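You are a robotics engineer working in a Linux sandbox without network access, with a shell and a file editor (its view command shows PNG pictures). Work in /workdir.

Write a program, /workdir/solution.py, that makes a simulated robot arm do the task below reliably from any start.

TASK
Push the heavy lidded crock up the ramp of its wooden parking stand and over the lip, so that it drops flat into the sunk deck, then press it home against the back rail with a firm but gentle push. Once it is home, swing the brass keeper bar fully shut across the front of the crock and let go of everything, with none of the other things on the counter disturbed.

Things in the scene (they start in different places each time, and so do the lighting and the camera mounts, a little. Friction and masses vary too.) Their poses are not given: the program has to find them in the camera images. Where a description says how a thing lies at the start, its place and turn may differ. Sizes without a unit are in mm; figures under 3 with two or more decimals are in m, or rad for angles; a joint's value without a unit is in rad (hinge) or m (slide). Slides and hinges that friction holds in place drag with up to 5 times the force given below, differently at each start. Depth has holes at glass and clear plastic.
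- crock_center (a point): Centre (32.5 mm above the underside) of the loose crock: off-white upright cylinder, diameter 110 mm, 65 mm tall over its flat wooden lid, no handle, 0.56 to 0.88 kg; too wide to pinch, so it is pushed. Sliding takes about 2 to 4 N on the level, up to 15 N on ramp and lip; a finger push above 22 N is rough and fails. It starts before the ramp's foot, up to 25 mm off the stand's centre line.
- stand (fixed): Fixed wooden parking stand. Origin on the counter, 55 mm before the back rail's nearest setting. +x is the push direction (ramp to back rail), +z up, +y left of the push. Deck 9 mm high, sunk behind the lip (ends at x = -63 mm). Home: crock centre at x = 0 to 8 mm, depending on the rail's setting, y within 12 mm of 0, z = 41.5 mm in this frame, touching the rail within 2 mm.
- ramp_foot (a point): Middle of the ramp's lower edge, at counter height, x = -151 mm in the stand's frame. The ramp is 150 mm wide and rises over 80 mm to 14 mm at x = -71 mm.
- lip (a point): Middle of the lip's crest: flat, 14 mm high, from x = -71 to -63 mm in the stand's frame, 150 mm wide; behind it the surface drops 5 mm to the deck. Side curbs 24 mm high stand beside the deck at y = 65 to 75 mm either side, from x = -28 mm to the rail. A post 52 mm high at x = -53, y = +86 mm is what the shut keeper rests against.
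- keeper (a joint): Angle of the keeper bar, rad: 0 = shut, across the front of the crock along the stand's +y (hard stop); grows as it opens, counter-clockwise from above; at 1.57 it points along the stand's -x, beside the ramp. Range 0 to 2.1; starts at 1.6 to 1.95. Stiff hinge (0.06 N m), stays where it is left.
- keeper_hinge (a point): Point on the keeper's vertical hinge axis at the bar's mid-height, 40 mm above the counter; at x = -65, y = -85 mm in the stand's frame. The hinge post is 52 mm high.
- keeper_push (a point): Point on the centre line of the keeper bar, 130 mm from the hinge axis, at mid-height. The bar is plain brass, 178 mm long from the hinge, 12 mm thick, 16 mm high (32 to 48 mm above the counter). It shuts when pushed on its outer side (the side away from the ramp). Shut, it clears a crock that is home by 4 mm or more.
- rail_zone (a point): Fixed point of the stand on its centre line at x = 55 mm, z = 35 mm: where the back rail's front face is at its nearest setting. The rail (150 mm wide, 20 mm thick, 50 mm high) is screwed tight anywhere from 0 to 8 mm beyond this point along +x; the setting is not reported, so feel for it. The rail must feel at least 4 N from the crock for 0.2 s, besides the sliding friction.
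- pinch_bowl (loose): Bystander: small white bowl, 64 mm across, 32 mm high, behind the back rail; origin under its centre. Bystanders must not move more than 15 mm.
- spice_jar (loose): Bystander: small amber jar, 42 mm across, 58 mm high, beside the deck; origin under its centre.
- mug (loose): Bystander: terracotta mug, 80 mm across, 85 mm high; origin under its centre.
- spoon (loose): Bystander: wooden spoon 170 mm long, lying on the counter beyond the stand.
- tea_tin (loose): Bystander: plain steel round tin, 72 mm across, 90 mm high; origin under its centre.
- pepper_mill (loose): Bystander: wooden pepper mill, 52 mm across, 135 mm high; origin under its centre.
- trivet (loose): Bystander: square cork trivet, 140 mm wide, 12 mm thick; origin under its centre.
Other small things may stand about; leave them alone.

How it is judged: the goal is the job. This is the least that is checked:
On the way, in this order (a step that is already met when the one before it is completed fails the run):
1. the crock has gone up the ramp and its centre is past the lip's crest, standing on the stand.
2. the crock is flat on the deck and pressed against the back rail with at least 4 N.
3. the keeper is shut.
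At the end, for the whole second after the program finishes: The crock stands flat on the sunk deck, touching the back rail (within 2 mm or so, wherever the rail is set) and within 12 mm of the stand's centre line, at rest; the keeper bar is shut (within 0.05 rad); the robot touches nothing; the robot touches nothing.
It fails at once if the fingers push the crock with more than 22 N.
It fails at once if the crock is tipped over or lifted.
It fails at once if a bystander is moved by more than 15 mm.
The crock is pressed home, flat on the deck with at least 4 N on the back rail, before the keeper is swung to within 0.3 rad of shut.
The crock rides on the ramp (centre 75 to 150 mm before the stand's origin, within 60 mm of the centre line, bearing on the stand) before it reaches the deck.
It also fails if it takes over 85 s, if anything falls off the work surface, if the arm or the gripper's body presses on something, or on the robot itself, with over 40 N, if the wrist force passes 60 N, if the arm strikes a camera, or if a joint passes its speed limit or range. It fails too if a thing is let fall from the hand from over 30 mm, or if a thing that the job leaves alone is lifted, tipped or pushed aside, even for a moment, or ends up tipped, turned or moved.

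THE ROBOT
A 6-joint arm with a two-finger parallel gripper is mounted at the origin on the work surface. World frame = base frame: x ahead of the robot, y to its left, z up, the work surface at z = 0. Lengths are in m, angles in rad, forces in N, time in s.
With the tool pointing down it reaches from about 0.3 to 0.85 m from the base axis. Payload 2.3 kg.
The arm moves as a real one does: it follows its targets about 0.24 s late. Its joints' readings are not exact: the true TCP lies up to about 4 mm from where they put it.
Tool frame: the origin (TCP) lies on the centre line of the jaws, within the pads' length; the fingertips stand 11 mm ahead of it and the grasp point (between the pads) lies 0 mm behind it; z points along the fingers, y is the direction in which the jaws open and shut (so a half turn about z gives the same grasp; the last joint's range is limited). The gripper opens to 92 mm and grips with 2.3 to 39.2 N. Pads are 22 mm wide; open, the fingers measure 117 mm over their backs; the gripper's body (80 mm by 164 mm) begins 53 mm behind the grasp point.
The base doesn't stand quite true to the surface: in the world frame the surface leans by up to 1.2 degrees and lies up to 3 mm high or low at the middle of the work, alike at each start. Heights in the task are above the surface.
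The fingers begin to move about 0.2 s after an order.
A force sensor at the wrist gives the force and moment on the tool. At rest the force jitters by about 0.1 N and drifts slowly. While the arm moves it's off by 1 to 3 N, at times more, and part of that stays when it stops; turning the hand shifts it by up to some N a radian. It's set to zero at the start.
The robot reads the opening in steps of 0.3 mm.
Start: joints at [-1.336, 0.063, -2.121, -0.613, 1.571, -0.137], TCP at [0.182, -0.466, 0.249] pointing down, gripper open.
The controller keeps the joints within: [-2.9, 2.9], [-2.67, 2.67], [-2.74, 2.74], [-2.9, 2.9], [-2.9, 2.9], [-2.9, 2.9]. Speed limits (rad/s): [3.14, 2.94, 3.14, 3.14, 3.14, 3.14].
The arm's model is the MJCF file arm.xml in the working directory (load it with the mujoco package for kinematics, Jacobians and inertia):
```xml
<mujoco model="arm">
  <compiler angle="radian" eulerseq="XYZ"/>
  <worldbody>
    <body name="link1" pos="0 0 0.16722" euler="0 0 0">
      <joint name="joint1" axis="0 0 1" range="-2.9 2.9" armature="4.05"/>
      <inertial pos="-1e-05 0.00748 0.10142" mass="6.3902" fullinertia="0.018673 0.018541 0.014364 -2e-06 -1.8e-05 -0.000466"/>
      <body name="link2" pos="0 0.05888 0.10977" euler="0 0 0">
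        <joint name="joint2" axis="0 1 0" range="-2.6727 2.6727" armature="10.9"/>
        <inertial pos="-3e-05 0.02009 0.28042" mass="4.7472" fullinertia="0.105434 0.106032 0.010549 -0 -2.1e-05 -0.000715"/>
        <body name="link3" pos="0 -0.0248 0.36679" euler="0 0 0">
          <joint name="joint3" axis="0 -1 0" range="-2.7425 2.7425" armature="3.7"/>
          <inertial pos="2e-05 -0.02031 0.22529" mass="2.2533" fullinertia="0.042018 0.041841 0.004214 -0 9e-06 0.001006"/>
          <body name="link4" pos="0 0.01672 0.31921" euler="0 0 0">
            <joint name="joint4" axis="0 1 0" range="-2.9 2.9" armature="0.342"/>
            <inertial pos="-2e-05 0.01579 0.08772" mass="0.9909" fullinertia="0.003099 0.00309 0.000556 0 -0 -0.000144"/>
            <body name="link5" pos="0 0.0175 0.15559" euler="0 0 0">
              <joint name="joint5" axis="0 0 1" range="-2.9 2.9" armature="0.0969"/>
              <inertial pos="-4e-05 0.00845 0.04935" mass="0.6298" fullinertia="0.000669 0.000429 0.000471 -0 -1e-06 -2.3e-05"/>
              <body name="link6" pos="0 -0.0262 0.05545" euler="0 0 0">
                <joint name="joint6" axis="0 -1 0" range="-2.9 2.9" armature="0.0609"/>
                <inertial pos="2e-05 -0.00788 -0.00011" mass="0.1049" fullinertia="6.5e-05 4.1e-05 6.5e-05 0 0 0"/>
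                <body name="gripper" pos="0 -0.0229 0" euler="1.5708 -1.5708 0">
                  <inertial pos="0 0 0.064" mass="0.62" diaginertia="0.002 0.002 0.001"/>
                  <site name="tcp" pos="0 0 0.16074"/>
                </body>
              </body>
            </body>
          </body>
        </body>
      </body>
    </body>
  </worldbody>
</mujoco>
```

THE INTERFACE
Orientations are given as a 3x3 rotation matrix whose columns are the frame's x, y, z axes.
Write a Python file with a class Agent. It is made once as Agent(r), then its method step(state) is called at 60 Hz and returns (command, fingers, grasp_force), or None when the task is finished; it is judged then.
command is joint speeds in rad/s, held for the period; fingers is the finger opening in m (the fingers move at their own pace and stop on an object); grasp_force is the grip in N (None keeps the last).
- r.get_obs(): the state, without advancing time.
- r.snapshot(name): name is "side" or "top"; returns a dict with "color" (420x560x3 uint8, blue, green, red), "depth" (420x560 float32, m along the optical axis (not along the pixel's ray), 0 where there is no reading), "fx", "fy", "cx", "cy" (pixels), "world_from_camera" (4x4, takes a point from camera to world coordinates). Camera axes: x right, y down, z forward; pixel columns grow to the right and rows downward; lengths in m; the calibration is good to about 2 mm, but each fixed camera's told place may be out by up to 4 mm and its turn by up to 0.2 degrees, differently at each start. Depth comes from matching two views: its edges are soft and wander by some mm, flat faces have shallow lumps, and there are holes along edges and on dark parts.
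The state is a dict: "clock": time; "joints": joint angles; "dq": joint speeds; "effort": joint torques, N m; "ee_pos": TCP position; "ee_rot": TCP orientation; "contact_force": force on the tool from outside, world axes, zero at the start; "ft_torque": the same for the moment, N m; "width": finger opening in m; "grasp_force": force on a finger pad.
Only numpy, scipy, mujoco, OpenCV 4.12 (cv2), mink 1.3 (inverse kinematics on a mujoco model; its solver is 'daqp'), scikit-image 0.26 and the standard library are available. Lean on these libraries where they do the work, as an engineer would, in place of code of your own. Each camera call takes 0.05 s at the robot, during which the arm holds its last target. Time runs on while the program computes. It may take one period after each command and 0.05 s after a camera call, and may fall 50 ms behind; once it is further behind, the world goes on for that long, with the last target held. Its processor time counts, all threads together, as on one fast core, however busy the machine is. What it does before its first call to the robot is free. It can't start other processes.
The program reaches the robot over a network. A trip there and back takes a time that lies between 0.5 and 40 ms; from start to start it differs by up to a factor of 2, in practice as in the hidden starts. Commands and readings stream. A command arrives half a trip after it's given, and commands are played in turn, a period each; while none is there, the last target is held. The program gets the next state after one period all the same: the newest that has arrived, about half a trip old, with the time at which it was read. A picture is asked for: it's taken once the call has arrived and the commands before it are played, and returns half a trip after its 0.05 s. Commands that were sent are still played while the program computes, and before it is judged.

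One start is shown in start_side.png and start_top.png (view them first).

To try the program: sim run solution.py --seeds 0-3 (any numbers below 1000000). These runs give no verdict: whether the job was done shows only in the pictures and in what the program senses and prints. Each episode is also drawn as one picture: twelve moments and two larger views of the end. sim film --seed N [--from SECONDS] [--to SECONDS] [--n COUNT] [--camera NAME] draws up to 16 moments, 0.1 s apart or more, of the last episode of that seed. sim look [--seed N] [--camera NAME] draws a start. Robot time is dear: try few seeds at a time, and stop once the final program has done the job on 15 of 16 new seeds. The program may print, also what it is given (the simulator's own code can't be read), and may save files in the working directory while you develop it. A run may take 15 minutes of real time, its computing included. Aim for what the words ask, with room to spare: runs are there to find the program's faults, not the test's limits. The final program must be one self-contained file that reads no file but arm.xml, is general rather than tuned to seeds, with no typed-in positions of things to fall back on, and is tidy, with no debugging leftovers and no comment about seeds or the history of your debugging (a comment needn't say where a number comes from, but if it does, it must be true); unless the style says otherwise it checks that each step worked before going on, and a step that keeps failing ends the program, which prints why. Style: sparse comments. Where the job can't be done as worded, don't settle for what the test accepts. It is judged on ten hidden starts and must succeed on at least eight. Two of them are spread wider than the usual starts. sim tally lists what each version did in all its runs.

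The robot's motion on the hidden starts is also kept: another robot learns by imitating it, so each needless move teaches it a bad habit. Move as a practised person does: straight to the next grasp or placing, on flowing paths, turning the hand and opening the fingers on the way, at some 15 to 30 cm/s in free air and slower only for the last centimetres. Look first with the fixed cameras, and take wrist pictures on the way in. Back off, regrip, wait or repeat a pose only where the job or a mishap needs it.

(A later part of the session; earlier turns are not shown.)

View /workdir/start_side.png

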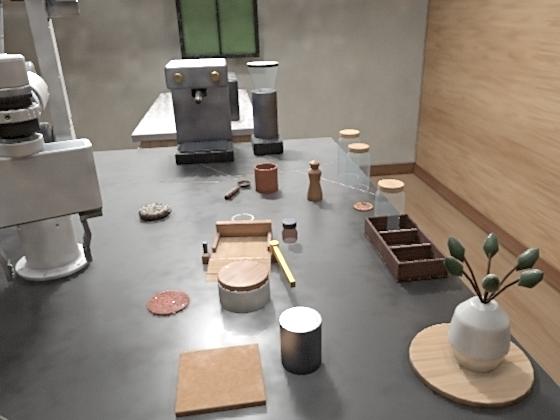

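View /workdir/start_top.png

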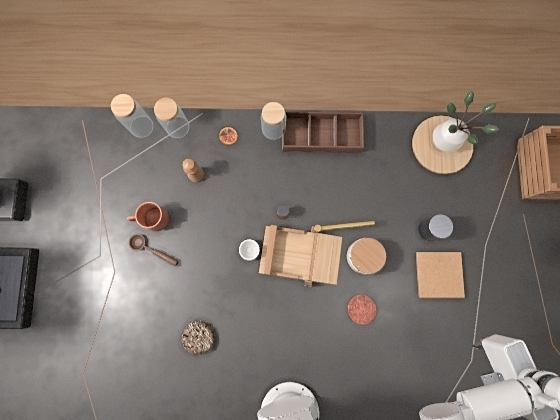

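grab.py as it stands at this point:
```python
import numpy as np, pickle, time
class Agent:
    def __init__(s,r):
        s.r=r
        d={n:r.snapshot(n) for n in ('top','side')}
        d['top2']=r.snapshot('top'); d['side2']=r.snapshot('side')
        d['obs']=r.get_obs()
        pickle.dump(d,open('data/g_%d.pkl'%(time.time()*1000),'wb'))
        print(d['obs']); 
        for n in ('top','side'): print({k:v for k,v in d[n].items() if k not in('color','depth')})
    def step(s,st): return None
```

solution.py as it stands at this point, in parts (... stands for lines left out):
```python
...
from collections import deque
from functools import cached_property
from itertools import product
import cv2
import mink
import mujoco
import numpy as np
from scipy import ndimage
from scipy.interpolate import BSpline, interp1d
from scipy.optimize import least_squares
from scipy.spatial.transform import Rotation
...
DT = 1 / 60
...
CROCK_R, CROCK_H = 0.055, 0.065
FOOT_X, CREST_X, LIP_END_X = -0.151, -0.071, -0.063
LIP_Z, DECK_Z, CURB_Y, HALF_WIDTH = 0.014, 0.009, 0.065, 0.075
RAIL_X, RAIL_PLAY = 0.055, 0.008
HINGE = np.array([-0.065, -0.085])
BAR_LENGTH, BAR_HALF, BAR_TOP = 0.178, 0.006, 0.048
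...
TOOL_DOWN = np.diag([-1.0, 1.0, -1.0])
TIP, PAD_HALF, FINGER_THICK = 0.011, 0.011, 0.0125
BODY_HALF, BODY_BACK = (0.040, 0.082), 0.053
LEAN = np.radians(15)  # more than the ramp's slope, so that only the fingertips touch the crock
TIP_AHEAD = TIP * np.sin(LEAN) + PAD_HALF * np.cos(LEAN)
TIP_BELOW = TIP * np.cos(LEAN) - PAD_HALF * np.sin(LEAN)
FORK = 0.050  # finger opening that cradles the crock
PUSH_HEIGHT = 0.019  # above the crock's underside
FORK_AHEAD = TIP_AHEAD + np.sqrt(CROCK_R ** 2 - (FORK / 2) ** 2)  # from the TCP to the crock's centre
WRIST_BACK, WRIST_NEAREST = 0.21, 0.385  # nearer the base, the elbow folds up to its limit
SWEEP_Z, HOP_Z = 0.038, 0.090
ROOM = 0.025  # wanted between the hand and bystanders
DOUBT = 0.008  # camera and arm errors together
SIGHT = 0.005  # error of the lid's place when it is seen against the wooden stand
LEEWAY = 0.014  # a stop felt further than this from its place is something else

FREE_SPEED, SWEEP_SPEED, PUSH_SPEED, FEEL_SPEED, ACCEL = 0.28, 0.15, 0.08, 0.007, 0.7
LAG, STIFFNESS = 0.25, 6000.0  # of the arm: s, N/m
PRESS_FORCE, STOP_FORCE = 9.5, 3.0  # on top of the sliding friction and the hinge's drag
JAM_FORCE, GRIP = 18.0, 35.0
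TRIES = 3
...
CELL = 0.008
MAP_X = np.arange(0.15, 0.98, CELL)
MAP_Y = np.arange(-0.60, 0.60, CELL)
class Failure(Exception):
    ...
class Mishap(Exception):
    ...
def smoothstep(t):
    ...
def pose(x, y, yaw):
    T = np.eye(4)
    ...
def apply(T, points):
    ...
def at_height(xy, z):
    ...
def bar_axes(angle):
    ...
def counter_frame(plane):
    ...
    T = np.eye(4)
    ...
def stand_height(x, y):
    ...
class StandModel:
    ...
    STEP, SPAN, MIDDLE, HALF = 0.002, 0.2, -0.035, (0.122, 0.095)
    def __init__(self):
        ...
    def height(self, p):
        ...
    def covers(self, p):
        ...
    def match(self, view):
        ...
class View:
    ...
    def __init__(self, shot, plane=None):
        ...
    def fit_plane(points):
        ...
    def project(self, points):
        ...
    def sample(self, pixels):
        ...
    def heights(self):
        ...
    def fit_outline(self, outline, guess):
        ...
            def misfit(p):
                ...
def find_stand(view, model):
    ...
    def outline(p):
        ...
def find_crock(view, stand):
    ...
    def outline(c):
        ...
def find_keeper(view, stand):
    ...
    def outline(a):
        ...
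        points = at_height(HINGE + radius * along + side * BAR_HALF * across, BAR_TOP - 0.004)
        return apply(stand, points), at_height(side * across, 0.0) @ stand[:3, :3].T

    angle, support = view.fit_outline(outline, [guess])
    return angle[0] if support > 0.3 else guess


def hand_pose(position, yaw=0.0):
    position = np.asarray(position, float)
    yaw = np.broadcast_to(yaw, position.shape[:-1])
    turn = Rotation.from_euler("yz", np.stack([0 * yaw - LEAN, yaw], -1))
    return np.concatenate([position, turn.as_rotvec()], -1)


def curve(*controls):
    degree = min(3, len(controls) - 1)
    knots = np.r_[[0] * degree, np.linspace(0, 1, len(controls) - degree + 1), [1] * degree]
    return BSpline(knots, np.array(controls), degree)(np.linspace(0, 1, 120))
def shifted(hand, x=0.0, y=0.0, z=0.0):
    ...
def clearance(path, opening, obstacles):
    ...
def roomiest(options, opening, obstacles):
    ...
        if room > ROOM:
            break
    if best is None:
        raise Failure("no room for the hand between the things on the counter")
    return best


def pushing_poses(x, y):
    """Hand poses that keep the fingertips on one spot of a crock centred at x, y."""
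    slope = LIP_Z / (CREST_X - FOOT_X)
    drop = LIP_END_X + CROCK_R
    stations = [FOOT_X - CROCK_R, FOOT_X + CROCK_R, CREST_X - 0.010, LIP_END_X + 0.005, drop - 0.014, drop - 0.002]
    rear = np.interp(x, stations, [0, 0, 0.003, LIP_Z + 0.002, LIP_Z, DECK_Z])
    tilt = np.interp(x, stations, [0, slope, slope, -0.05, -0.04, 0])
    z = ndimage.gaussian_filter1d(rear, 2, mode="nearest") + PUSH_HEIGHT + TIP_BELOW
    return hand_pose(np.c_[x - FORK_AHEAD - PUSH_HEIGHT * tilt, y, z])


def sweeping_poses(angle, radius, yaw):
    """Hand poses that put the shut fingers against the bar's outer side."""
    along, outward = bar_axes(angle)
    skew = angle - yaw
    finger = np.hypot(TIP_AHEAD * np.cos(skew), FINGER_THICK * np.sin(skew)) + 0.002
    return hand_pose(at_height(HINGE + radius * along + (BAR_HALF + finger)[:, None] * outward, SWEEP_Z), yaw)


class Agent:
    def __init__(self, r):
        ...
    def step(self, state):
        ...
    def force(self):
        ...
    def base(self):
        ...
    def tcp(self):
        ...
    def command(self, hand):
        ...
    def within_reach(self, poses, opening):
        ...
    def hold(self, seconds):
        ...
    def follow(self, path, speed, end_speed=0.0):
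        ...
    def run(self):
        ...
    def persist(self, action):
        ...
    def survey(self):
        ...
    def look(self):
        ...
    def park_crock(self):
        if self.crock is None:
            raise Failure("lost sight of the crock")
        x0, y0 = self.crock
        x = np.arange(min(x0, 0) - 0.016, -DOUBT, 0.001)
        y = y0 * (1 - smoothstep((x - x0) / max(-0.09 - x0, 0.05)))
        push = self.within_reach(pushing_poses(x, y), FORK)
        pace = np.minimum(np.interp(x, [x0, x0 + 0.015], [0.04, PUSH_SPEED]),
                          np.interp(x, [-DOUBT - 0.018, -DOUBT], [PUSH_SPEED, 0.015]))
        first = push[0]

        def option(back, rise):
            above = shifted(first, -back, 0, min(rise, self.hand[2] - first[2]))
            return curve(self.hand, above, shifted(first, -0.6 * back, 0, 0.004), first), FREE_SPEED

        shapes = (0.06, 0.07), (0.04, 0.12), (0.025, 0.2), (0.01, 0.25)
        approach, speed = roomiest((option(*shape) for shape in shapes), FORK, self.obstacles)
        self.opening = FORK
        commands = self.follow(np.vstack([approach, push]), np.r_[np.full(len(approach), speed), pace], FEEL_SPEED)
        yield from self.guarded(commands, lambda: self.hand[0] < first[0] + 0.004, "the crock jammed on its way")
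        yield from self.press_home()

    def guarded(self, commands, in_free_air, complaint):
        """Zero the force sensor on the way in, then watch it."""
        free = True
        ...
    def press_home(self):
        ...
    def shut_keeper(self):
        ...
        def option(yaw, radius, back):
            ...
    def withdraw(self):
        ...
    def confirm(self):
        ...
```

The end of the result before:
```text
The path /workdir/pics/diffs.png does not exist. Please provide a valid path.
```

```bash
cd /workdir; ls pics; mkdir -p old; mv data/g_* old/; sim run grab.py --seeds 111 >/dev/null; cat > chk.py <<'E'
import pickle,glob,sys
from solution import *
import solution
M=StandModel();solution.StandModel=lambda:M
for f in sorted(glob.glob(sys.argv[1])):
  d=pickle.load(open(f,'rb'))
  for suf in('','2'):
    class R:
        def get_obs(s): return d['obs']
        def snapshot(s,n): return d[n+suf]
    a=Agent(R());a.survey();x=np.arange(a.crock[0]-.016,0,.001);p=pushing_poses(x,0*x+a.crock[1])
    P=curve(a.hand,shifted(p[0],-.06,0,.07),shifted(p[0],-.036,0,.004),p[0]);O=a.obstacles
    c=np.array([clearance(P,FORK,o[None]) for o in O]);i=np.argsort(c)[:int(sys.argv[2])];print(a.stand[:2,3].round(3),a.crock.round(3),round(a.keeper,2),len(O));print(np.c_[O[i],c[i]].round(3))
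v=View(d['top']);h=cv2.applyColorMap(np.clip(v.heights[::-1,::-1]/.1*255,0,255).astype('uint8'),cv2.COLORMAP_TURBO)
cv2.imwrite('pics/z.png',np.hstack([cv2.resize(d['top']['color'],(840,630)),cv2.resize(h,(900,630),interpolation=0)]))
E
python chk.py 'data/g_*' 8
```

View /workdir/pics/z.png

```text
all_side.png
all_top.png
film_10_0.png
film_10_1.png
film_14_2.png
film_14_3.png
film_14_4.png
film_14_5.png
film_15_6.png
film_18_7.png
film_18_8.png
film_18_9.png
film_19_9.png
film_21_3.png
film_21_4.png
film_27_100.png
film_27_101.png
film_27_102.png
film_27_103.png
film_27_104.png
film_27_105.png
film_37_106.png
film_37_107.png
film_37_108.png
film_37_109.png
film_37_110.png
film_37_112.png
film_37_113.png
film_37_114.png
film_37_115.png
fit.png
h0.png
h5.png
z.png
[0.563 0.026] [-0.221 -0.021] 1.69 1090
[[-0.381 -0.033  0.089  0.   ]
 [-0.373 -0.034  0.091  0.   ]
 [-0.365 -0.034  0.089  0.   ]
 [-0.378  0.007  0.09   0.   ]
 [-0.354  0.005  0.091  0.   ]
 [-0.37   0.014  0.091  0.   ]
 [-0.354  0.013  0.066  0.   ]
 [-0.362  0.013  0.091  0.   ]]
[0.563 0.026] [-0.221 -0.021] 1.69 1066
[[-0.366 -0.043  0.087  0.   ]
 [-0.381 -0.042  0.089  0.   ]
 [-0.374 -0.042  0.09   0.   ]
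 [-0.347 -0.012  0.09   0.   ]
 [-0.371 -0.01   0.091  0.   ]
 [-0.363 -0.011  0.091  0.   ]
 [-0.379 -0.01   0.09   0.   ]
 [-0.374 -0.05   0.081  0.   ]]
```

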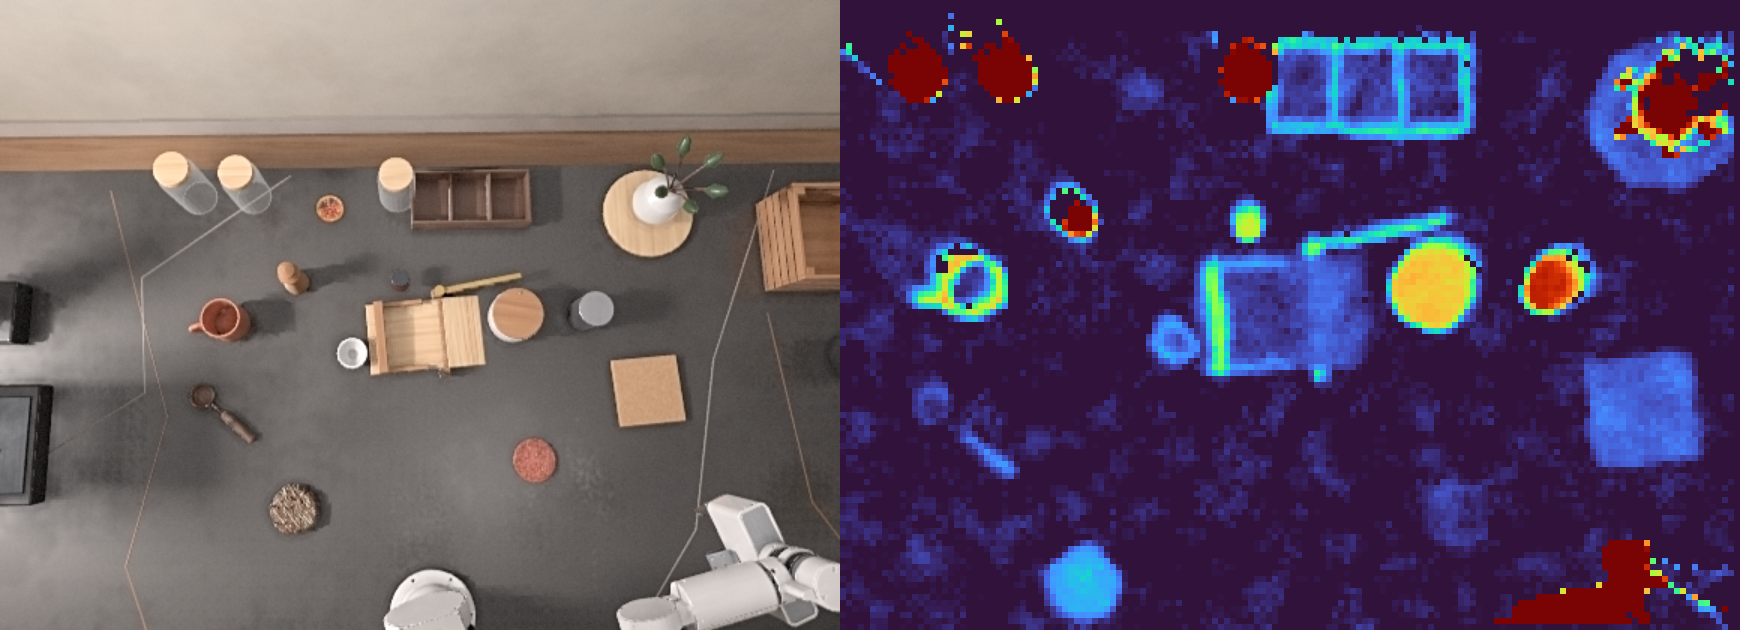

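```bash
cd /workdir; python - <<'E'
s=open('solution.py').read()
def rep(a,b):
    global s
    assert s.count(a)==1,a
    s=s.replace(a,b)
rep('''def hand_pose(position, yaw=0.0):
    position = np.asarray(position, float)
    yaw = np.broadcast_to(yaw, position.shape[:-1])
    turn = Rotation.from_euler("yz", np.stack([0 * yaw - LEAN, yaw], -1))
    return np.concatenate([position, turn.as_rotvec()], -1)
''','''def hand_poses(positions, lean, yaw):
    turn = Rotation.from_euler("yz", np.column_stack(np.broadcast_arrays(-lean, yaw)))
    return np.c_[positions, turn.as_rotvec()]
''')
rep('''def pushing_poses(x, y):
    """Hand poses that keep the fingertips on one spot of a crock centred at x, y."""''','''def pushing_poses(x, y, upright):
    """Hand poses that keep the fingertips on one spot of a crock centred at x, y.

    upright (0 to 1) straightens and raises the hand, to clear a thing close behind the crock."""''')
rep('''+ PUSH_HEIGHT + TIP_BELOW
    return hand_pose(np.c_[x - FORK_AHEAD - PUSH_HEIGHT * tilt, y, z])''','''+ PUSH_HEIGHT + TIP_BELOW + UPRIGHT_RISE * upright
    return hand_poses(np.c_[x - FORK_AHEAD - PUSH_HEIGHT * tilt, y, z], LEAN * (1 - upright), 0.0)''')
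rep("hand_pose(at_height(HINGE + radius * along + (BAR_HALF + finger)[:, None] * outward, SWEEP_Z), yaw)","hand_poses(at_height(HINGE + radius * along + (BAR_HALF + finger)[:, None] * outward, SWEEP_Z), LEAN, yaw)")
rep("SWEEP_Z, HOP_Z = 0.038, 0.090","SWEEP_Z, HOP_Z, UPRIGHT_RISE = 0.038, 0.090, 0.032")
a=s.index("        push = self.within_reach(pushing_poses");b=s.index("        yield from self.press_home()")
s=s[:a]+'''        pace = np.minimum(np.interp(x, [x0, x0 + 0.015], [0.04, PUSH_SPEED]),
                          np.interp(x, [-DOUBT - 0.018, -DOUBT], [PUSH_SPEED, 0.015]))
        settling = 1 - smoothstep((x - x0) / 0.08)

        def option(upright, back, rise):
            push = self.within_reach(pushing_poses(x, y, upright * settling), FORK)
            first = push[0]
            above = shifted(first, -back, 0, min(rise, self.hand[2] - first[2]))
            approach = curve(self.hand, above, shifted(first, -0.6 * back, 0, 0.004), first)
            return np.vstack([approach, push]), np.r_[np.full(len(approach), FREE_SPEED), pace]

        shapes = product((0, 0.5, 1) if x0 < FOOT_X else (0,), ((0.06, 0.07), (0.03, 0.14), (0.005, 0.25)))
        path, speed = roomiest((option(upright, *bow) for upright, bow in shapes), FORK, self.obstacles)
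        self.opening = FORK
        near = path[-len(x), 0] + 0.004
        yield from self.guarded(self.follow(path, speed, FEEL_SPEED), lambda: self.hand[0] < near,
                                "the crock jammed on its way")
'''+s[b:]
open('solution.py','w').write(s)
E
cat > chk.py <<'E'
import pickle,glob,sys,time
from solution import *
import solution
M=StandModel();solution.StandModel=lambda:M
rm=solution.roomiest
def roomiest(options, opening, obstacles):
    seen=[]
    def it():
        for o in options:
            seen.append(o); yield o
    b=rm(it(), opening, obstacles);global last;last=b[0]
    c=np.array([clearance(b[0],opening,o[None]) for o in obstacles]) if clearance(b[0],opening,obstacles)<.025 else None
    print('| opt', [i for i,o in enumerate(seen) if o is b], round(clearance(b[0],opening,obstacles),3), '' if c is None else obstacles[c.argmin()].round(3),end=' ')
    return b
solution.roomiest=roomiest
for f in sorted(glob.glob(sys.argv[1])):
    d=pickle.load(open(f,'rb'))
    class R:
        def get_obs(s): return d['obs']
        def snapshot(s,n): return d[n]
    a=Agent(R())
    try:
        a.survey();print(f[-8:-4],a.stand[:2,3].round(2),round(np.arctan2(a.stand[1,0],a.stand[0,0]),2),'d',a.base[1].round(2),a.crock.round(3),round(a.keeper,2),end=' ')
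        next(a.park_crock());a.hand=last[-1];next(a.shut_keeper());print()
    except Failure as e: print('FAIL',e)
E
python chk.py 'data/g_*'; sim run grab.py --seeds 200-223 >/dev/null; python chk.py 'data/g_*'; cat solution.py dev_tail.py > dev.py; sim run dev.py --seeds 111
```

```text
0017 [0.56 0.03] 1.64 d 0.56 [-0.221 -0.021] 1.69 | opt [8] 0.026  | opt [0] 0.043  
0017 [0.56 0.03] 1.64 d 0.56 [-0.221 -0.021] 1.69 | opt [8] 0.026  | opt [0] 0.043  
3609 [0.58 0.15] 1.44 d 0.55 [-0.243  0.017] 1.91 | opt [0] 0.095  | opt [0] 0.045  
3612 [0.54 0.18] 1.41 d 0.5 [-0.23   0.002] 1.73 | opt [0] 0.061  | opt [0] 0.054  
3638 [0.56 0.18] 1.59 d 0.56 [-0.257 -0.027] 1.63 | opt [0] 0.06  | opt [0] 0.05  
3659 [0.53 0.2 ] 1.61 d 0.54 [-0.225  0.   ] 1.95 | opt [0] 0.06  | opt [0] 0.047  
7024 [0.55 0.11] 1.43 d 0.53 [-0.26  -0.016] 1.87 | opt [0] 0.047  | opt [0] 0.066  
7328 [0.56 0.23] 1.41 d 0.52 [-0.239 -0.019] 1.95 | opt [0] 0.092  | opt [0] 0.048  
7358 [0.54 0.03] 1.61 d 0.54 [-0.218 -0.001] 1.95 | opt [1] 0.026  | opt [0] 0.049  
7421 [0.47 0.05] 1.48 d 0.47 [-0.215 -0.02 ] 1.91 | opt [0] 0.045  | opt [0] 0.06  
0709 [0.46 0.09] 1.59 d 0.46 [-0.214  0.012] 1.68 | opt [0] 0.062  | opt [0] 0.061  
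0712 [0.57 0.22] 1.62 d 0.58 [-0.259  0.002] 1.83 | opt [0] 0.062  | opt [4] 0.03  
0754 [0.61 0.2 ] 1.32 d 0.55 [-0.253  0.012] 1.72 | opt [0] 0.066  | opt [0] 0.052  
1049 [0.44 0.14] 1.64 d 0.45 [-0.243  0.024] 1.83 | opt [0] 0.085  | opt [0] 0.082  
4236 [0.42 0.08] 1.71 d 0.43 [-0.25  -0.019] 1.87 | opt [0] 0.048  | opt [0] 0.076  
4288 [0.46 0.13] 1.77 d 0.48 [-0.237  0.016] 1.84 | opt [0] 0.071  | opt [0] 0.076  
4618 [0.54 0.07] 1.74 d 0.55 [-0.233 -0.023] 1.73 | opt [0] 0.063  | opt [0] 0.04  
7774 [0.5  0.14] 1.63 d 0.51 [-0.252 -0.013] 1.76 | opt [0] 0.088  | opt [0] 0.072  
7788 [0.51 0.04] 1.61 d 0.52 [-0.226  0.021] 1.66 | opt [1] 0.039  | opt [0] 0.048  
7791 [0.52 0.27] 1.64 d 0.54 [-0.243  0.017] 1.63 | opt [0] 0.06  | opt [0] 0.053  
8183 [0.47 0.19] 1.81 d 0.5 [-0.249  0.014] 1.71 | opt [0] 0.06  | opt [0] 0.05  
1348 [0.51 0.21] 1.75 d 0.54 [-0.216 -0.022] 1.78 | opt [0] 0.059  | opt [0] 0.046  
1424 [0.48 0.01] 1.78 d 0.48 [-0.243  0.012] 1.67 | opt [8] 0.004 [-0.337 -0.022  0.049] | opt [0] 0.065  
1457 [0.55 0.21] 1.65 d 0.57 [-0.244  0.018] 1.82 | opt [0] 0.069  | opt [0] 0.035  
1804 [0.43 0.02] 1.48 d 0.43 [-0.225 -0.015] 1.88 | opt [0] 0.057  | opt [0] 0.075  
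seed 111: ran (18.07 s, 0.19 s of it while the program computed)
  peaks (forces smoothed over 0.04 s; joint_speed as a share of its limit): {'wrist_N': 10.39, 'joint_speed': 0.33}
  printed:
    room [8] 9 0.022
    Pressed home with 8.6 N on top of 1.9 N of friction.
    press: slide 1.9 F [10.5 -0.   2.2] x 8.1
    room [0] 1 0.042
    stop x -80.6
    Done: crock at [ 2. -1.] mm, keeper at 0.004 rad
    start [-220.  -20.] 1.68 stand [0.562 0.026] 1.64 END [ 2.2 -0.6] 0.004 cpu [0.259 0.04  0.013]
    {'push': (4.8, 5.9), 'press': (10.7, 3.7), 'keeper': (10.9, 5.7), 'away': (7.3, 1.0)} data/r_112005.pkl
seed 111 drawn, picture: /workdir/pics/film_63_111.png
1 run
```

```bash
cd /workdir; cat > v5.py <<'E'
import pickle,glob
from solution import *
d=pickle.load(open(glob.glob('data/g_*1424.pkl')[0],'rb'))
class R:
    def get_obs(s): return d['obs']
    def snapshot(s,n): return d[n]
a=Agent(R());a.survey();v=View(d['top']);O=a.obstacles
O=O[(O[:,0]<-.28)&(O[:,0]>-.36)&(abs(O[:,1])<.08)];print(O[np.argsort(-O[:,0])][:25].round(3))
ims=[]
for n in('top','side'):
    v=View(d[n]);u,w=v.project(apply(a.stand,[-.27,0,.03])).astype(int);ims.append(cv2.resize(d[n]['color'][w-70:w+70,u-80:u+80],None,fx=5,fy=5,interpolation=2))
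cv2.imwrite('pics/z.png',np.hstack(ims))
E
python v5.py; ls data/g_* | tail -5
```

View /workdir/pics/z.png

```bash
cd /workdir; sim film --seed 111 --from 2 --to 4.6 --n 8 --camera side
```

```text
[[-0.333 -0.006  0.03 ]
 [-0.335 -0.014  0.043]
 [-0.337 -0.022  0.049]
 [-0.338 -0.03   0.048]
 [-0.339  0.003  0.029]
 [-0.34  -0.038  0.038]
 [-0.341 -0.005  0.056]
 [-0.341 -0.046  0.013]
 [-0.343 -0.013  0.092]
 [-0.344 -0.02   0.089]
 [-0.346  0.013  0.02 ]
 [-0.346 -0.028  0.09 ]
 [-0.347  0.005  0.062]
 [-0.348 -0.036  0.075]
 [-0.349 -0.003  0.088]
 [-0.349 -0.044  0.052]
 [-0.351 -0.011  0.092]
 [-0.351 -0.052  0.02 ]
 [-0.352 -0.019  0.091]
 [-0.354  0.014  0.045]
 [-0.354 -0.027  0.09 ]
 [-0.355  0.006  0.088]
 [-0.355 -0.034  0.091]
 [-0.357 -0.002  0.092]
 [-0.357 -0.042  0.088]]
data/g_1799225318183.pkl
data/g_1799225321348.pkl
data/g_1799225321424.pkl
data/g_1799225321457.pkl
data/g_1799225321804.pkl
```

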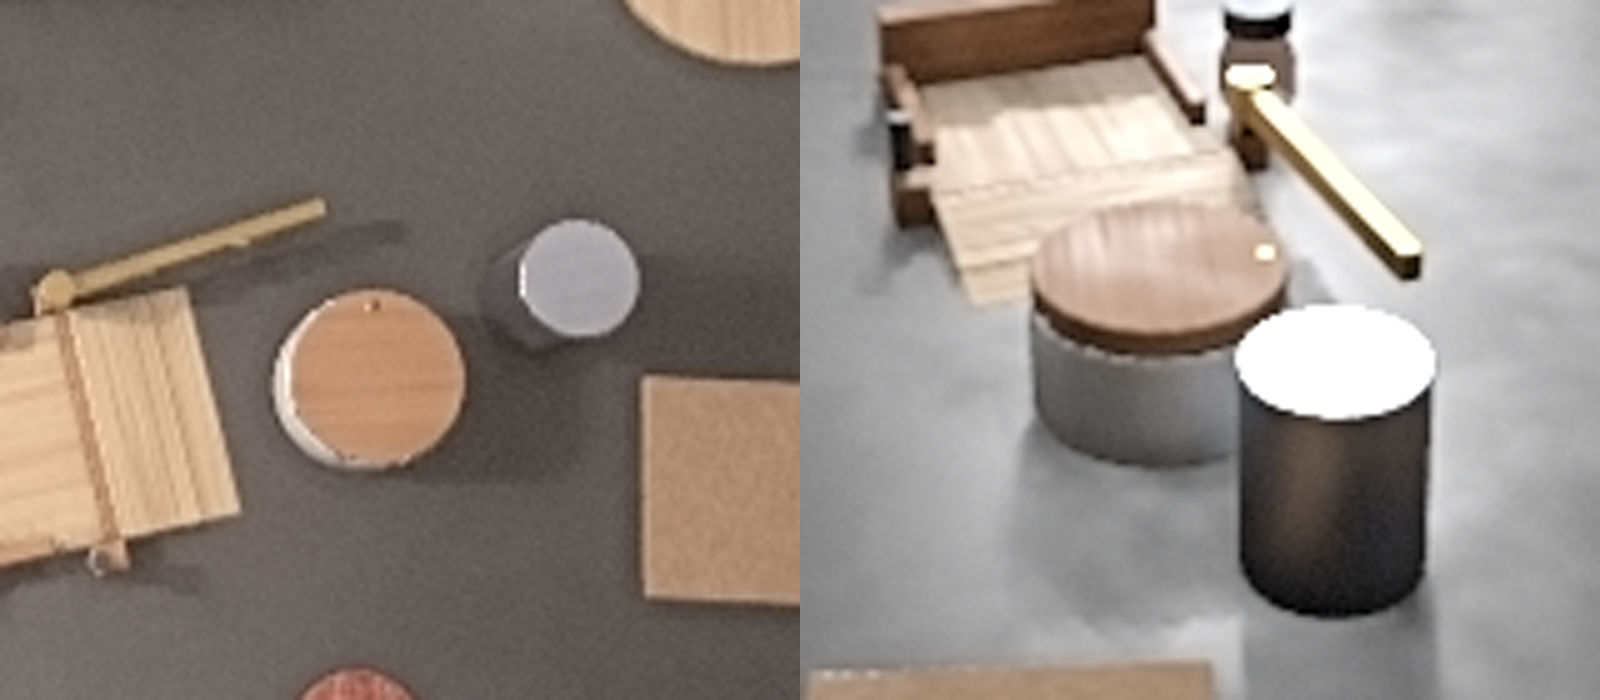

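```text
picture: /workdir/pics/part_0_111.png
```

```bash
cd /workdir; python - <<'E'
s=open('solution.py').read()
def rep(a,b):
    global s
    assert s.count(a)==1,a
    s=s.replace(a,b)
rep('''        def option(upright, back, rise):
            push = self.within_reach(pushing_poses(x, y, upright * settling), FORK)
''','''        def option(upright, standoff, back, rise):
            used = x >= x[0] + STANDOFF - standoff
            push = self.within_reach(pushing_poses(x, y, upright * settling), FORK)[used]
''')
rep("np.r_[np.full(len(approach), FREE_SPEED), pace]","np.r_[np.full(len(approach), FREE_SPEED), pace[used]]")
rep('''        shapes = product((0, 0.5, 1) if x0 < FOOT_X else (0,), ((0.06, 0.07), (0.03, 0.14), (0.005, 0.25)))
        path, speed = roomiest((option(upright, *bow) for upright, bow in shapes), FORK, self.obstacles)
        self.opening = FORK
        near = path[-len(x), 0] + 0.004
''','''        entries = [(0, STANDOFF)]
        if x0 < FOOT_X:
            entries += [(0.5, STANDOFF), (1, STANDOFF), (1, DOUBT)]
        bows = (0.06, 0.07), (0.03, 0.14), (0.003, 0.25)
        path, speed = roomiest((option(*entry, *bow) for entry, bow in product(entries, bows)), FORK, self.obstacles)
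        self.opening = FORK
        near = x0 - FORK_AHEAD - 0.012
''')
rep("min(x0, 0) - 0.016","min(x0, 0) - STANDOFF")
rep("ROOM = 0.025","STANDOFF = 0.016  # between fingers and crock where the push begins\nROOM = 0.025")
open('solution.py','w').write(s)
E
sed -i 's/a.survey();print(f\[-8:-4\]/a.survey();print(f[-8:-4]/' chk.py; python chk.py 'data/g_*' | grep -v 'opt \[0\].*opt \[0\]'; python chk.py 'old/g_*' | grep -c 'opt \[0\].*opt'; sim run solution.py --seeds 220-223
```

View /workdir/pics/part_0_111.png

```text
0017 [0.56 0.03] 1.64 d 0.56 [-0.221 -0.021] 1.69 | opt [8] 0.026  | opt [0] 0.043  
7358 [0.54 0.03] 1.61 d 0.54 [-0.218 -0.001] 1.95 | opt [1] 0.026  | opt [0] 0.049  
0712 [0.57 0.22] 1.62 d 0.58 [-0.259  0.002] 1.83 | opt [0] 0.062  | opt [4] 0.03  
7788 [0.51 0.04] 1.61 d 0.52 [-0.226  0.021] 1.66 | opt [1] 0.039  | opt [0] 0.048  
1424 [0.48 0.01] 1.78 d 0.48 [-0.243  0.012] 1.67 | opt [11] 0.011 [-0.335 -0.014  0.043] | opt [0] 0.065  
8
seed 220: ran (16.71 s, 0.2 s of it while the program computed)
  peaks (forces smoothed over 0.04 s; joint_speed as a share of its limit): {'wrist_N': 10.52, 'joint_speed': 0.31}
  printed:
    Pressed home with 8.8 N on top of 0.9 N of friction.
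    Done: crock at [ 6. -1.] mm, keeper at 0.001 rad
seed 221: ran (16.28 s, 0.12 s of it while the program computed)
  peaks (forces smoothed over 0.04 s; joint_speed as a share of its limit): {'wrist_N': 10.72, 'joint_speed': 0.3}
  printed:
    Pressed home with 8.8 N on top of 2.0 N of friction.
    Done: crock at [0. 6.] mm, keeper at -0.002 rad
seed 222: ran (16.91 s, 0.13 s of it while the program computed)
  peaks (forces smoothed over 0.04 s; joint_speed as a share of its limit): {'wrist_N': 11.27, 'joint_speed': 0.29}
  printed:
    Pressed home with 8.7 N on top of 2.3 N of friction.
    Done: crock at [4. 0.] mm, keeper at 0.005 rad
seed 223: ran (14.73 s, 0.12 s of it while the program computed)
  peaks (forces smoothed over 0.04 s; joint_speed as a share of its limit): {'wrist_N': 10.11, 'joint_speed': 0.36}
  printed:
    Pressed home with 8.7 N on top of 1.7 N of friction.
    Done: crock at [ 3. -2.] mm, keeper at 0.002 rad
seed 220 drawn, picture: /workdir/pics/film_67_220.png
seed 221 drawn, picture: /workdir/pics/film_67_221.png
seed 222 drawn, picture: /workdir/pics/film_67_222.png
seed 223 drawn, picture: /workdir/pics/film_67_223.png
4 run
```

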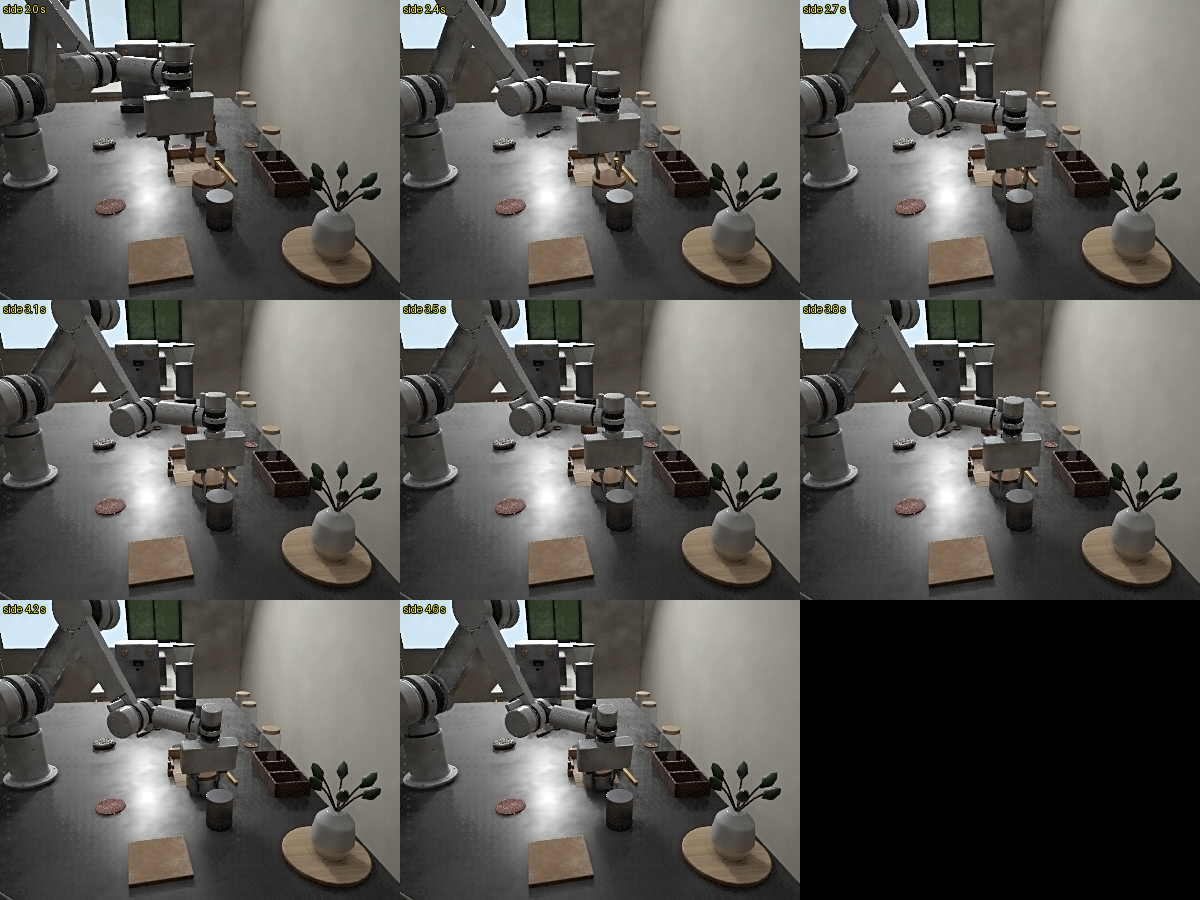

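```bash
cd /workdir; awk 'length>120' solution.py; sim run solution.py --seeds 300-307 | grep -v drawn; sim run solution.py --seeds 308-315 | grep -v drawn; sim tally | tail -3; python - <<'E'
import cv2,glob,numpy as np
ends=[]
for s in range(300,316):
    g=sorted(glob.glob(f'pics/film_*_{s}.png'))
    e=cv2.resize(cv2.imread(g[-1])[810:1030,130:450],None,fx=1.5,fy=1.5,interpolation=cv2.INTER_CUBIC) if g else np.zeros((330,480,3),'uint8');cv2.putText(e,str(s),(5,20),0,.7,(0,255,255),2);ends.append(e)
cv2.imwrite('pics/ends.png',np.vstack([np.hstack(ends[i:i+4]) for i in range(0,16,4)]))
E
```

View /workdir/pics/ends.png

```text
seed 300: ran (16.25 s, 0.13 s of it while the program computed)
  peaks (forces smoothed over 0.04 s; joint_speed as a share of its limit): {'wrist_N': 11.75, 'joint_speed': 0.28}
  printed:
    Pressed home with 8.9 N on top of 2.3 N of friction.
    Done: crock at [4. 1.] mm, keeper at 0.009 rad
seed 301: ran (16.29 s, 0.13 s of it while the program computed)
  peaks (forces smoothed over 0.04 s; joint_speed as a share of its limit): {'wrist_N': 11.15, 'joint_speed': 0.3}
  printed:
    Pressed home with 8.8 N on top of 1.5 N of friction.
    Done: crock at [ 0. -1.] mm, keeper at 0.003 rad
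seed 302: ran (18.45 s, 0.14 s of it while the program computed)
  peaks (forces smoothed over 0.04 s; joint_speed as a share of its limit): {'wrist_N': 10.77, 'joint_speed': 0.32}
  printed:
    Pressed home with 8.8 N on top of 1.6 N of friction.
    Done: crock at [ 8. -7.] mm, keeper at -0.005 rad
seed 303: ran (16.74 s, 0.13 s of it while the program computed)
  peaks (forces smoothed over 0.04 s; joint_speed as a share of its limit): {'wrist_N': 11.23, 'joint_speed': 0.27}
  printed:
    Pressed home with 8.7 N on top of 2.3 N of friction.
    Done: crock at [ 4. -7.] mm, keeper at 0.000 rad
seed 304: ran (15.47 s, 0.13 s of it while the program computed)
  peaks (forces smoothed over 0.04 s; joint_speed as a share of its limit): {'wrist_N': 9.97, 'joint_speed': 0.29}
  printed:
    Pressed home with 8.8 N on top of 1.2 N of friction.
    Done: crock at [ 3. -1.] mm, keeper at -0.005 rad
seed 305: ran (14.44 s, 0.12 s of it while the program computed)
  peaks (forces smoothed over 0.04 s; joint_speed as a share of its limit): {'wrist_N': 11.76, 'joint_speed': 0.41}
  printed:
    Pressed home with 8.7 N on top of 2.0 N of friction.
    Done: crock at [ 3. -2.] mm, keeper at -0.012 rad
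seed 306: ran (16.07 s, 0.13 s of it while the program computed)
  peaks (forces smoothed over 0.04 s; joint_speed as a share of its limit): {'wrist_N': 11.06, 'joint_speed': 0.35}
  printed:
    Pressed home with 8.8 N on top of 1.4 N of friction.
    Done: crock at [ 2. -1.] mm, keeper at -0.005 rad
seed 307: ran (16.29 s, 0.12 s of it while the program computed)
  peaks (forces smoothed over 0.04 s; joint_speed as a share of its limit): {'wrist_N': 10.74, 'joint_speed': 0.3}
  printed:
    Pressed home with 8.7 N on top of 2.1 N of friction.
    Done: crock at [ 2. -1.] mm, keeper at 0.002 rad
8 run
seed 308: ran (16.88 s, 0.13 s of it while the program computed)
  peaks (forces smoothed over 0.04 s; joint_speed as a share of its limit): {'wrist_N': 11.13, 'joint_speed': 0.37}
  printed:
    Pressed home with 8.8 N on top of 2.0 N of friction.
    Done: crock at [6. 2.] mm, keeper at -0.002 rad
seed 309: ran (17.72 s, 0.14 s of it while the program computed)
  peaks (forces smoothed over 0.04 s; joint_speed as a share of its limit): {'wrist_N': 11.22, 'joint_speed': 0.37}
  printed:
    Pressed home with 8.8 N on top of 2.2 N of friction.
    Done: crock at [ 8. -8.] mm, keeper at -0.004 rad
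seed 310: ran (16.57 s, 0.12 s of it while the program computed)
  peaks (forces smoothed over 0.04 s; joint_speed as a share of its limit): {'wrist_N': 10.98, 'joint_speed': 0.28}
  printed:
    Pressed home with 8.7 N on top of 2.1 N of friction.
    Done: crock at [ 3. -5.] mm, keeper at 0.030 rad
seed 311: ran (16.39 s, 0.14 s of it while the program computed)
  peaks (forces smoothed over 0.04 s; joint_speed as a share of its limit): {'wrist_N': 10.89, 'joint_speed': 0.3}
  printed:
    Pressed home with 8.7 N on top of 1.9 N of friction.
    Done: crock at [ 3. -6.] mm, keeper at -0.008 rad
seed 312: ran (18.09 s, 0.21 s of it while the program computed)
  peaks (forces smoothed over 0.04 s; joint_speed as a share of its limit): {'wrist_N': 10.63, 'joint_speed': 0.32}
  printed:
    Pressed home with 8.7 N on top of 2.4 N of friction.
    Done: crock at [8. 2.] mm, keeper at -0.002 rad
seed 313: ran (14.2 s, 0.12 s of it while the program computed)
  peaks (forces smoothed over 0.04 s; joint_speed as a share of its limit): {'wrist_N': 11.37, 'joint_speed': 0.29}
  printed:
    Pressed home with 8.7 N on top of 2.3 N of friction.
    Done: crock at [ 1. -1.] mm, keeper at -0.003 rad
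seed 314: ran (17.13 s, 0.13 s of it while the program computed)
  peaks (forces smoothed over 0.04 s; joint_speed as a share of its limit): {'wrist_N': 10.55, 'joint_speed': 0.4}
  printed:
    Pressed home with 8.7 N on top of 2.2 N of friction.
    Done: crock at [7. 0.] mm, keeper at -0.004 rad
seed 315: ran (16.51 s, 0.14 s of it while the program computed)
  peaks (forces smoothed over 0.04 s; joint_speed as a share of its limit): {'wrist_N': 11.61, 'joint_speed': 0.31}
  printed:
    Pressed home with 8.9 N on top of 2.6 N of friction.
    Done: crock at [3. 2.] mm, keeper at 0.006 rad
8 run
version 8, solution.py: 16 runs, on seeds 100-115; peak wrist force 12 N, highest fall 0 mm, largest shift of a thing to be left alone 0 mm
version 9, dev.py: 1 runs, on seeds 111; peak wrist force 10 N, highest fall 0 mm, largest shift of a thing to be left alone 0 mm
version 10, solution.py as it stands: 20 runs, on seeds 220-223,300-315; peak wrist force 12 N, highest fall 0 mm, largest shift of a thing to be left alone 0 mm
```

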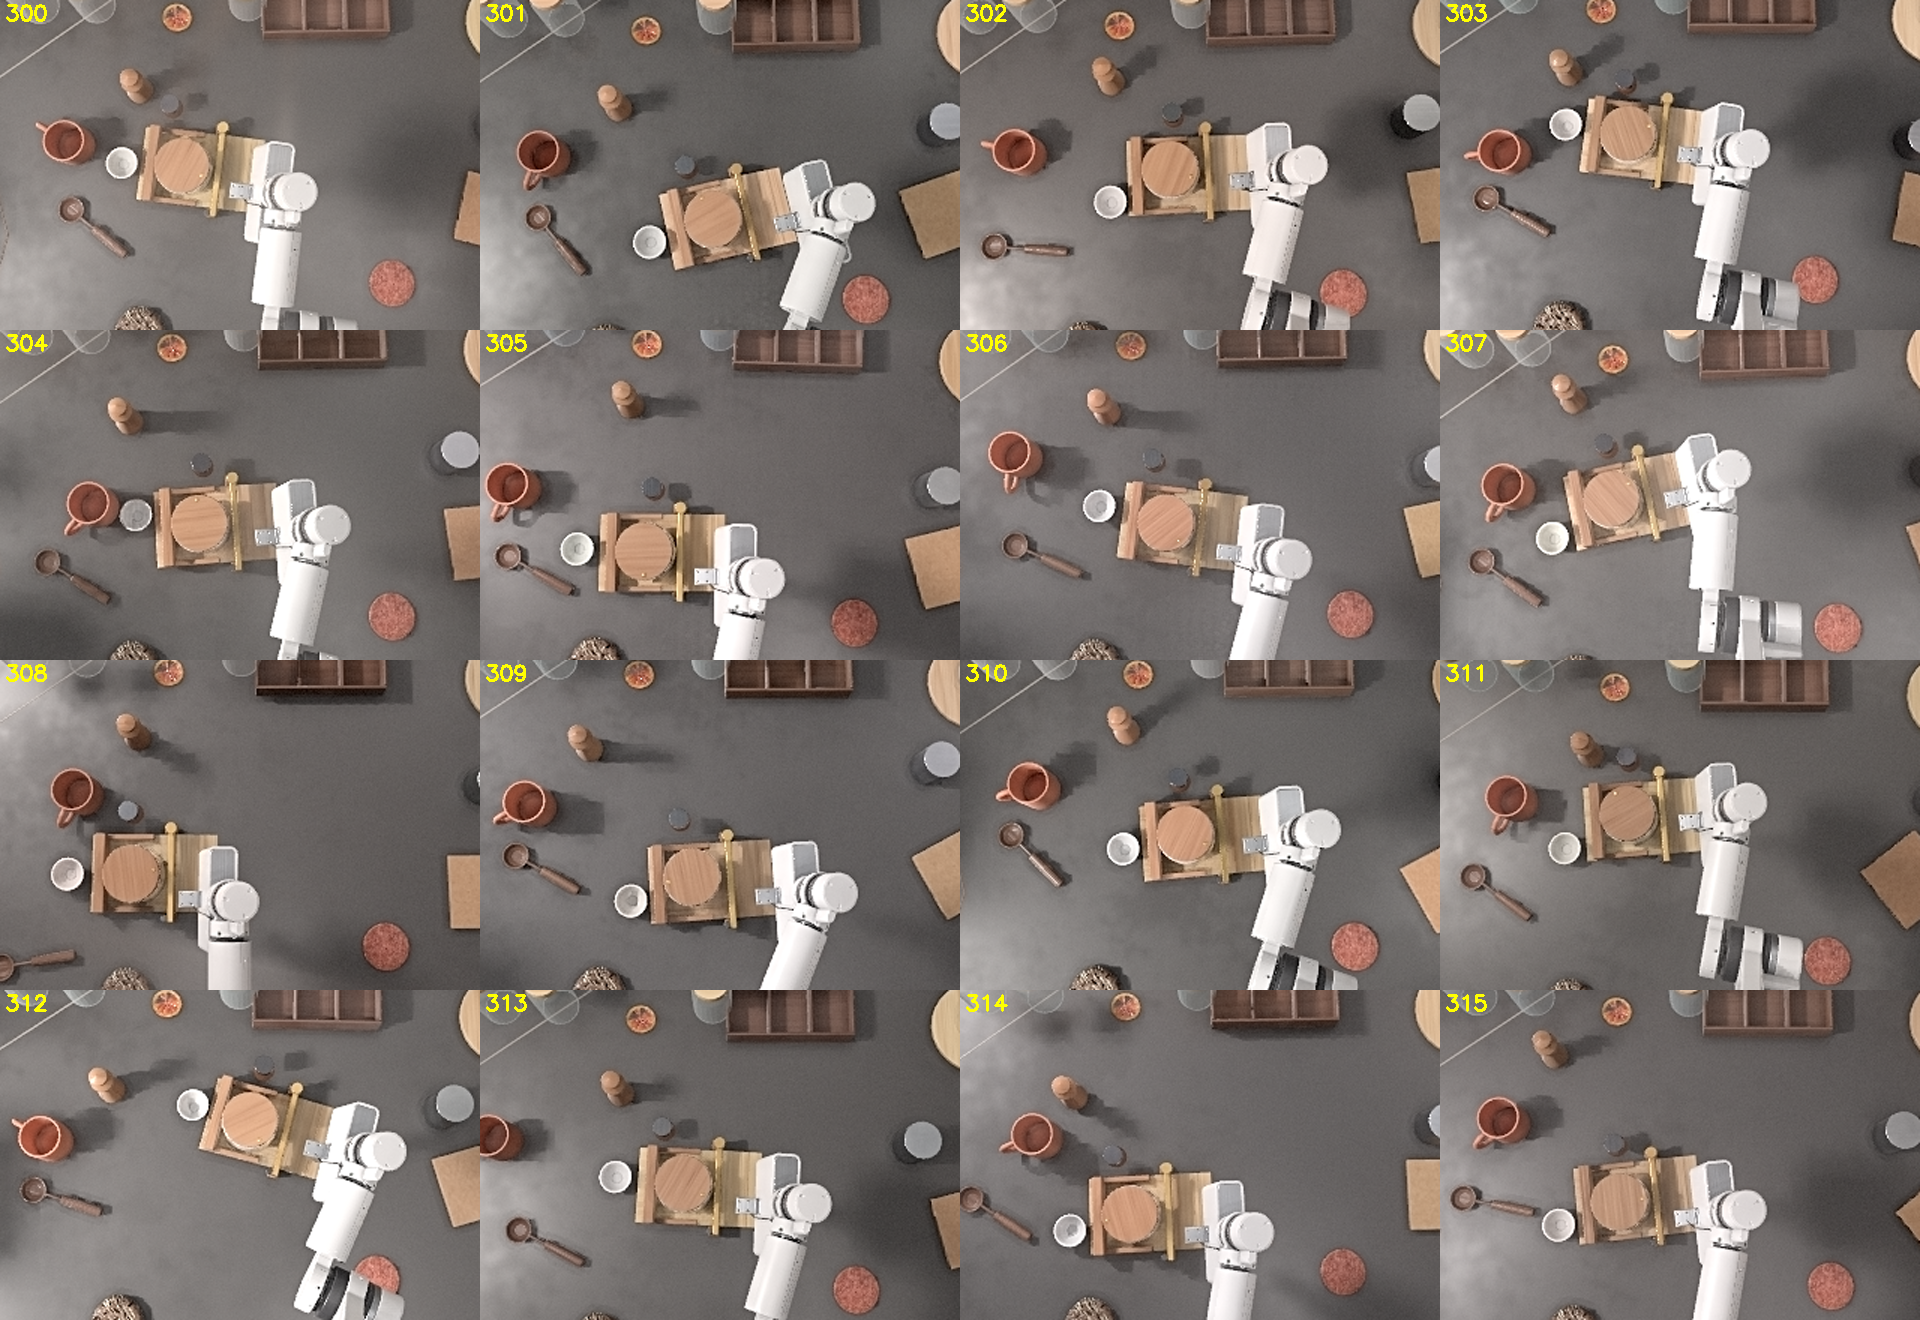

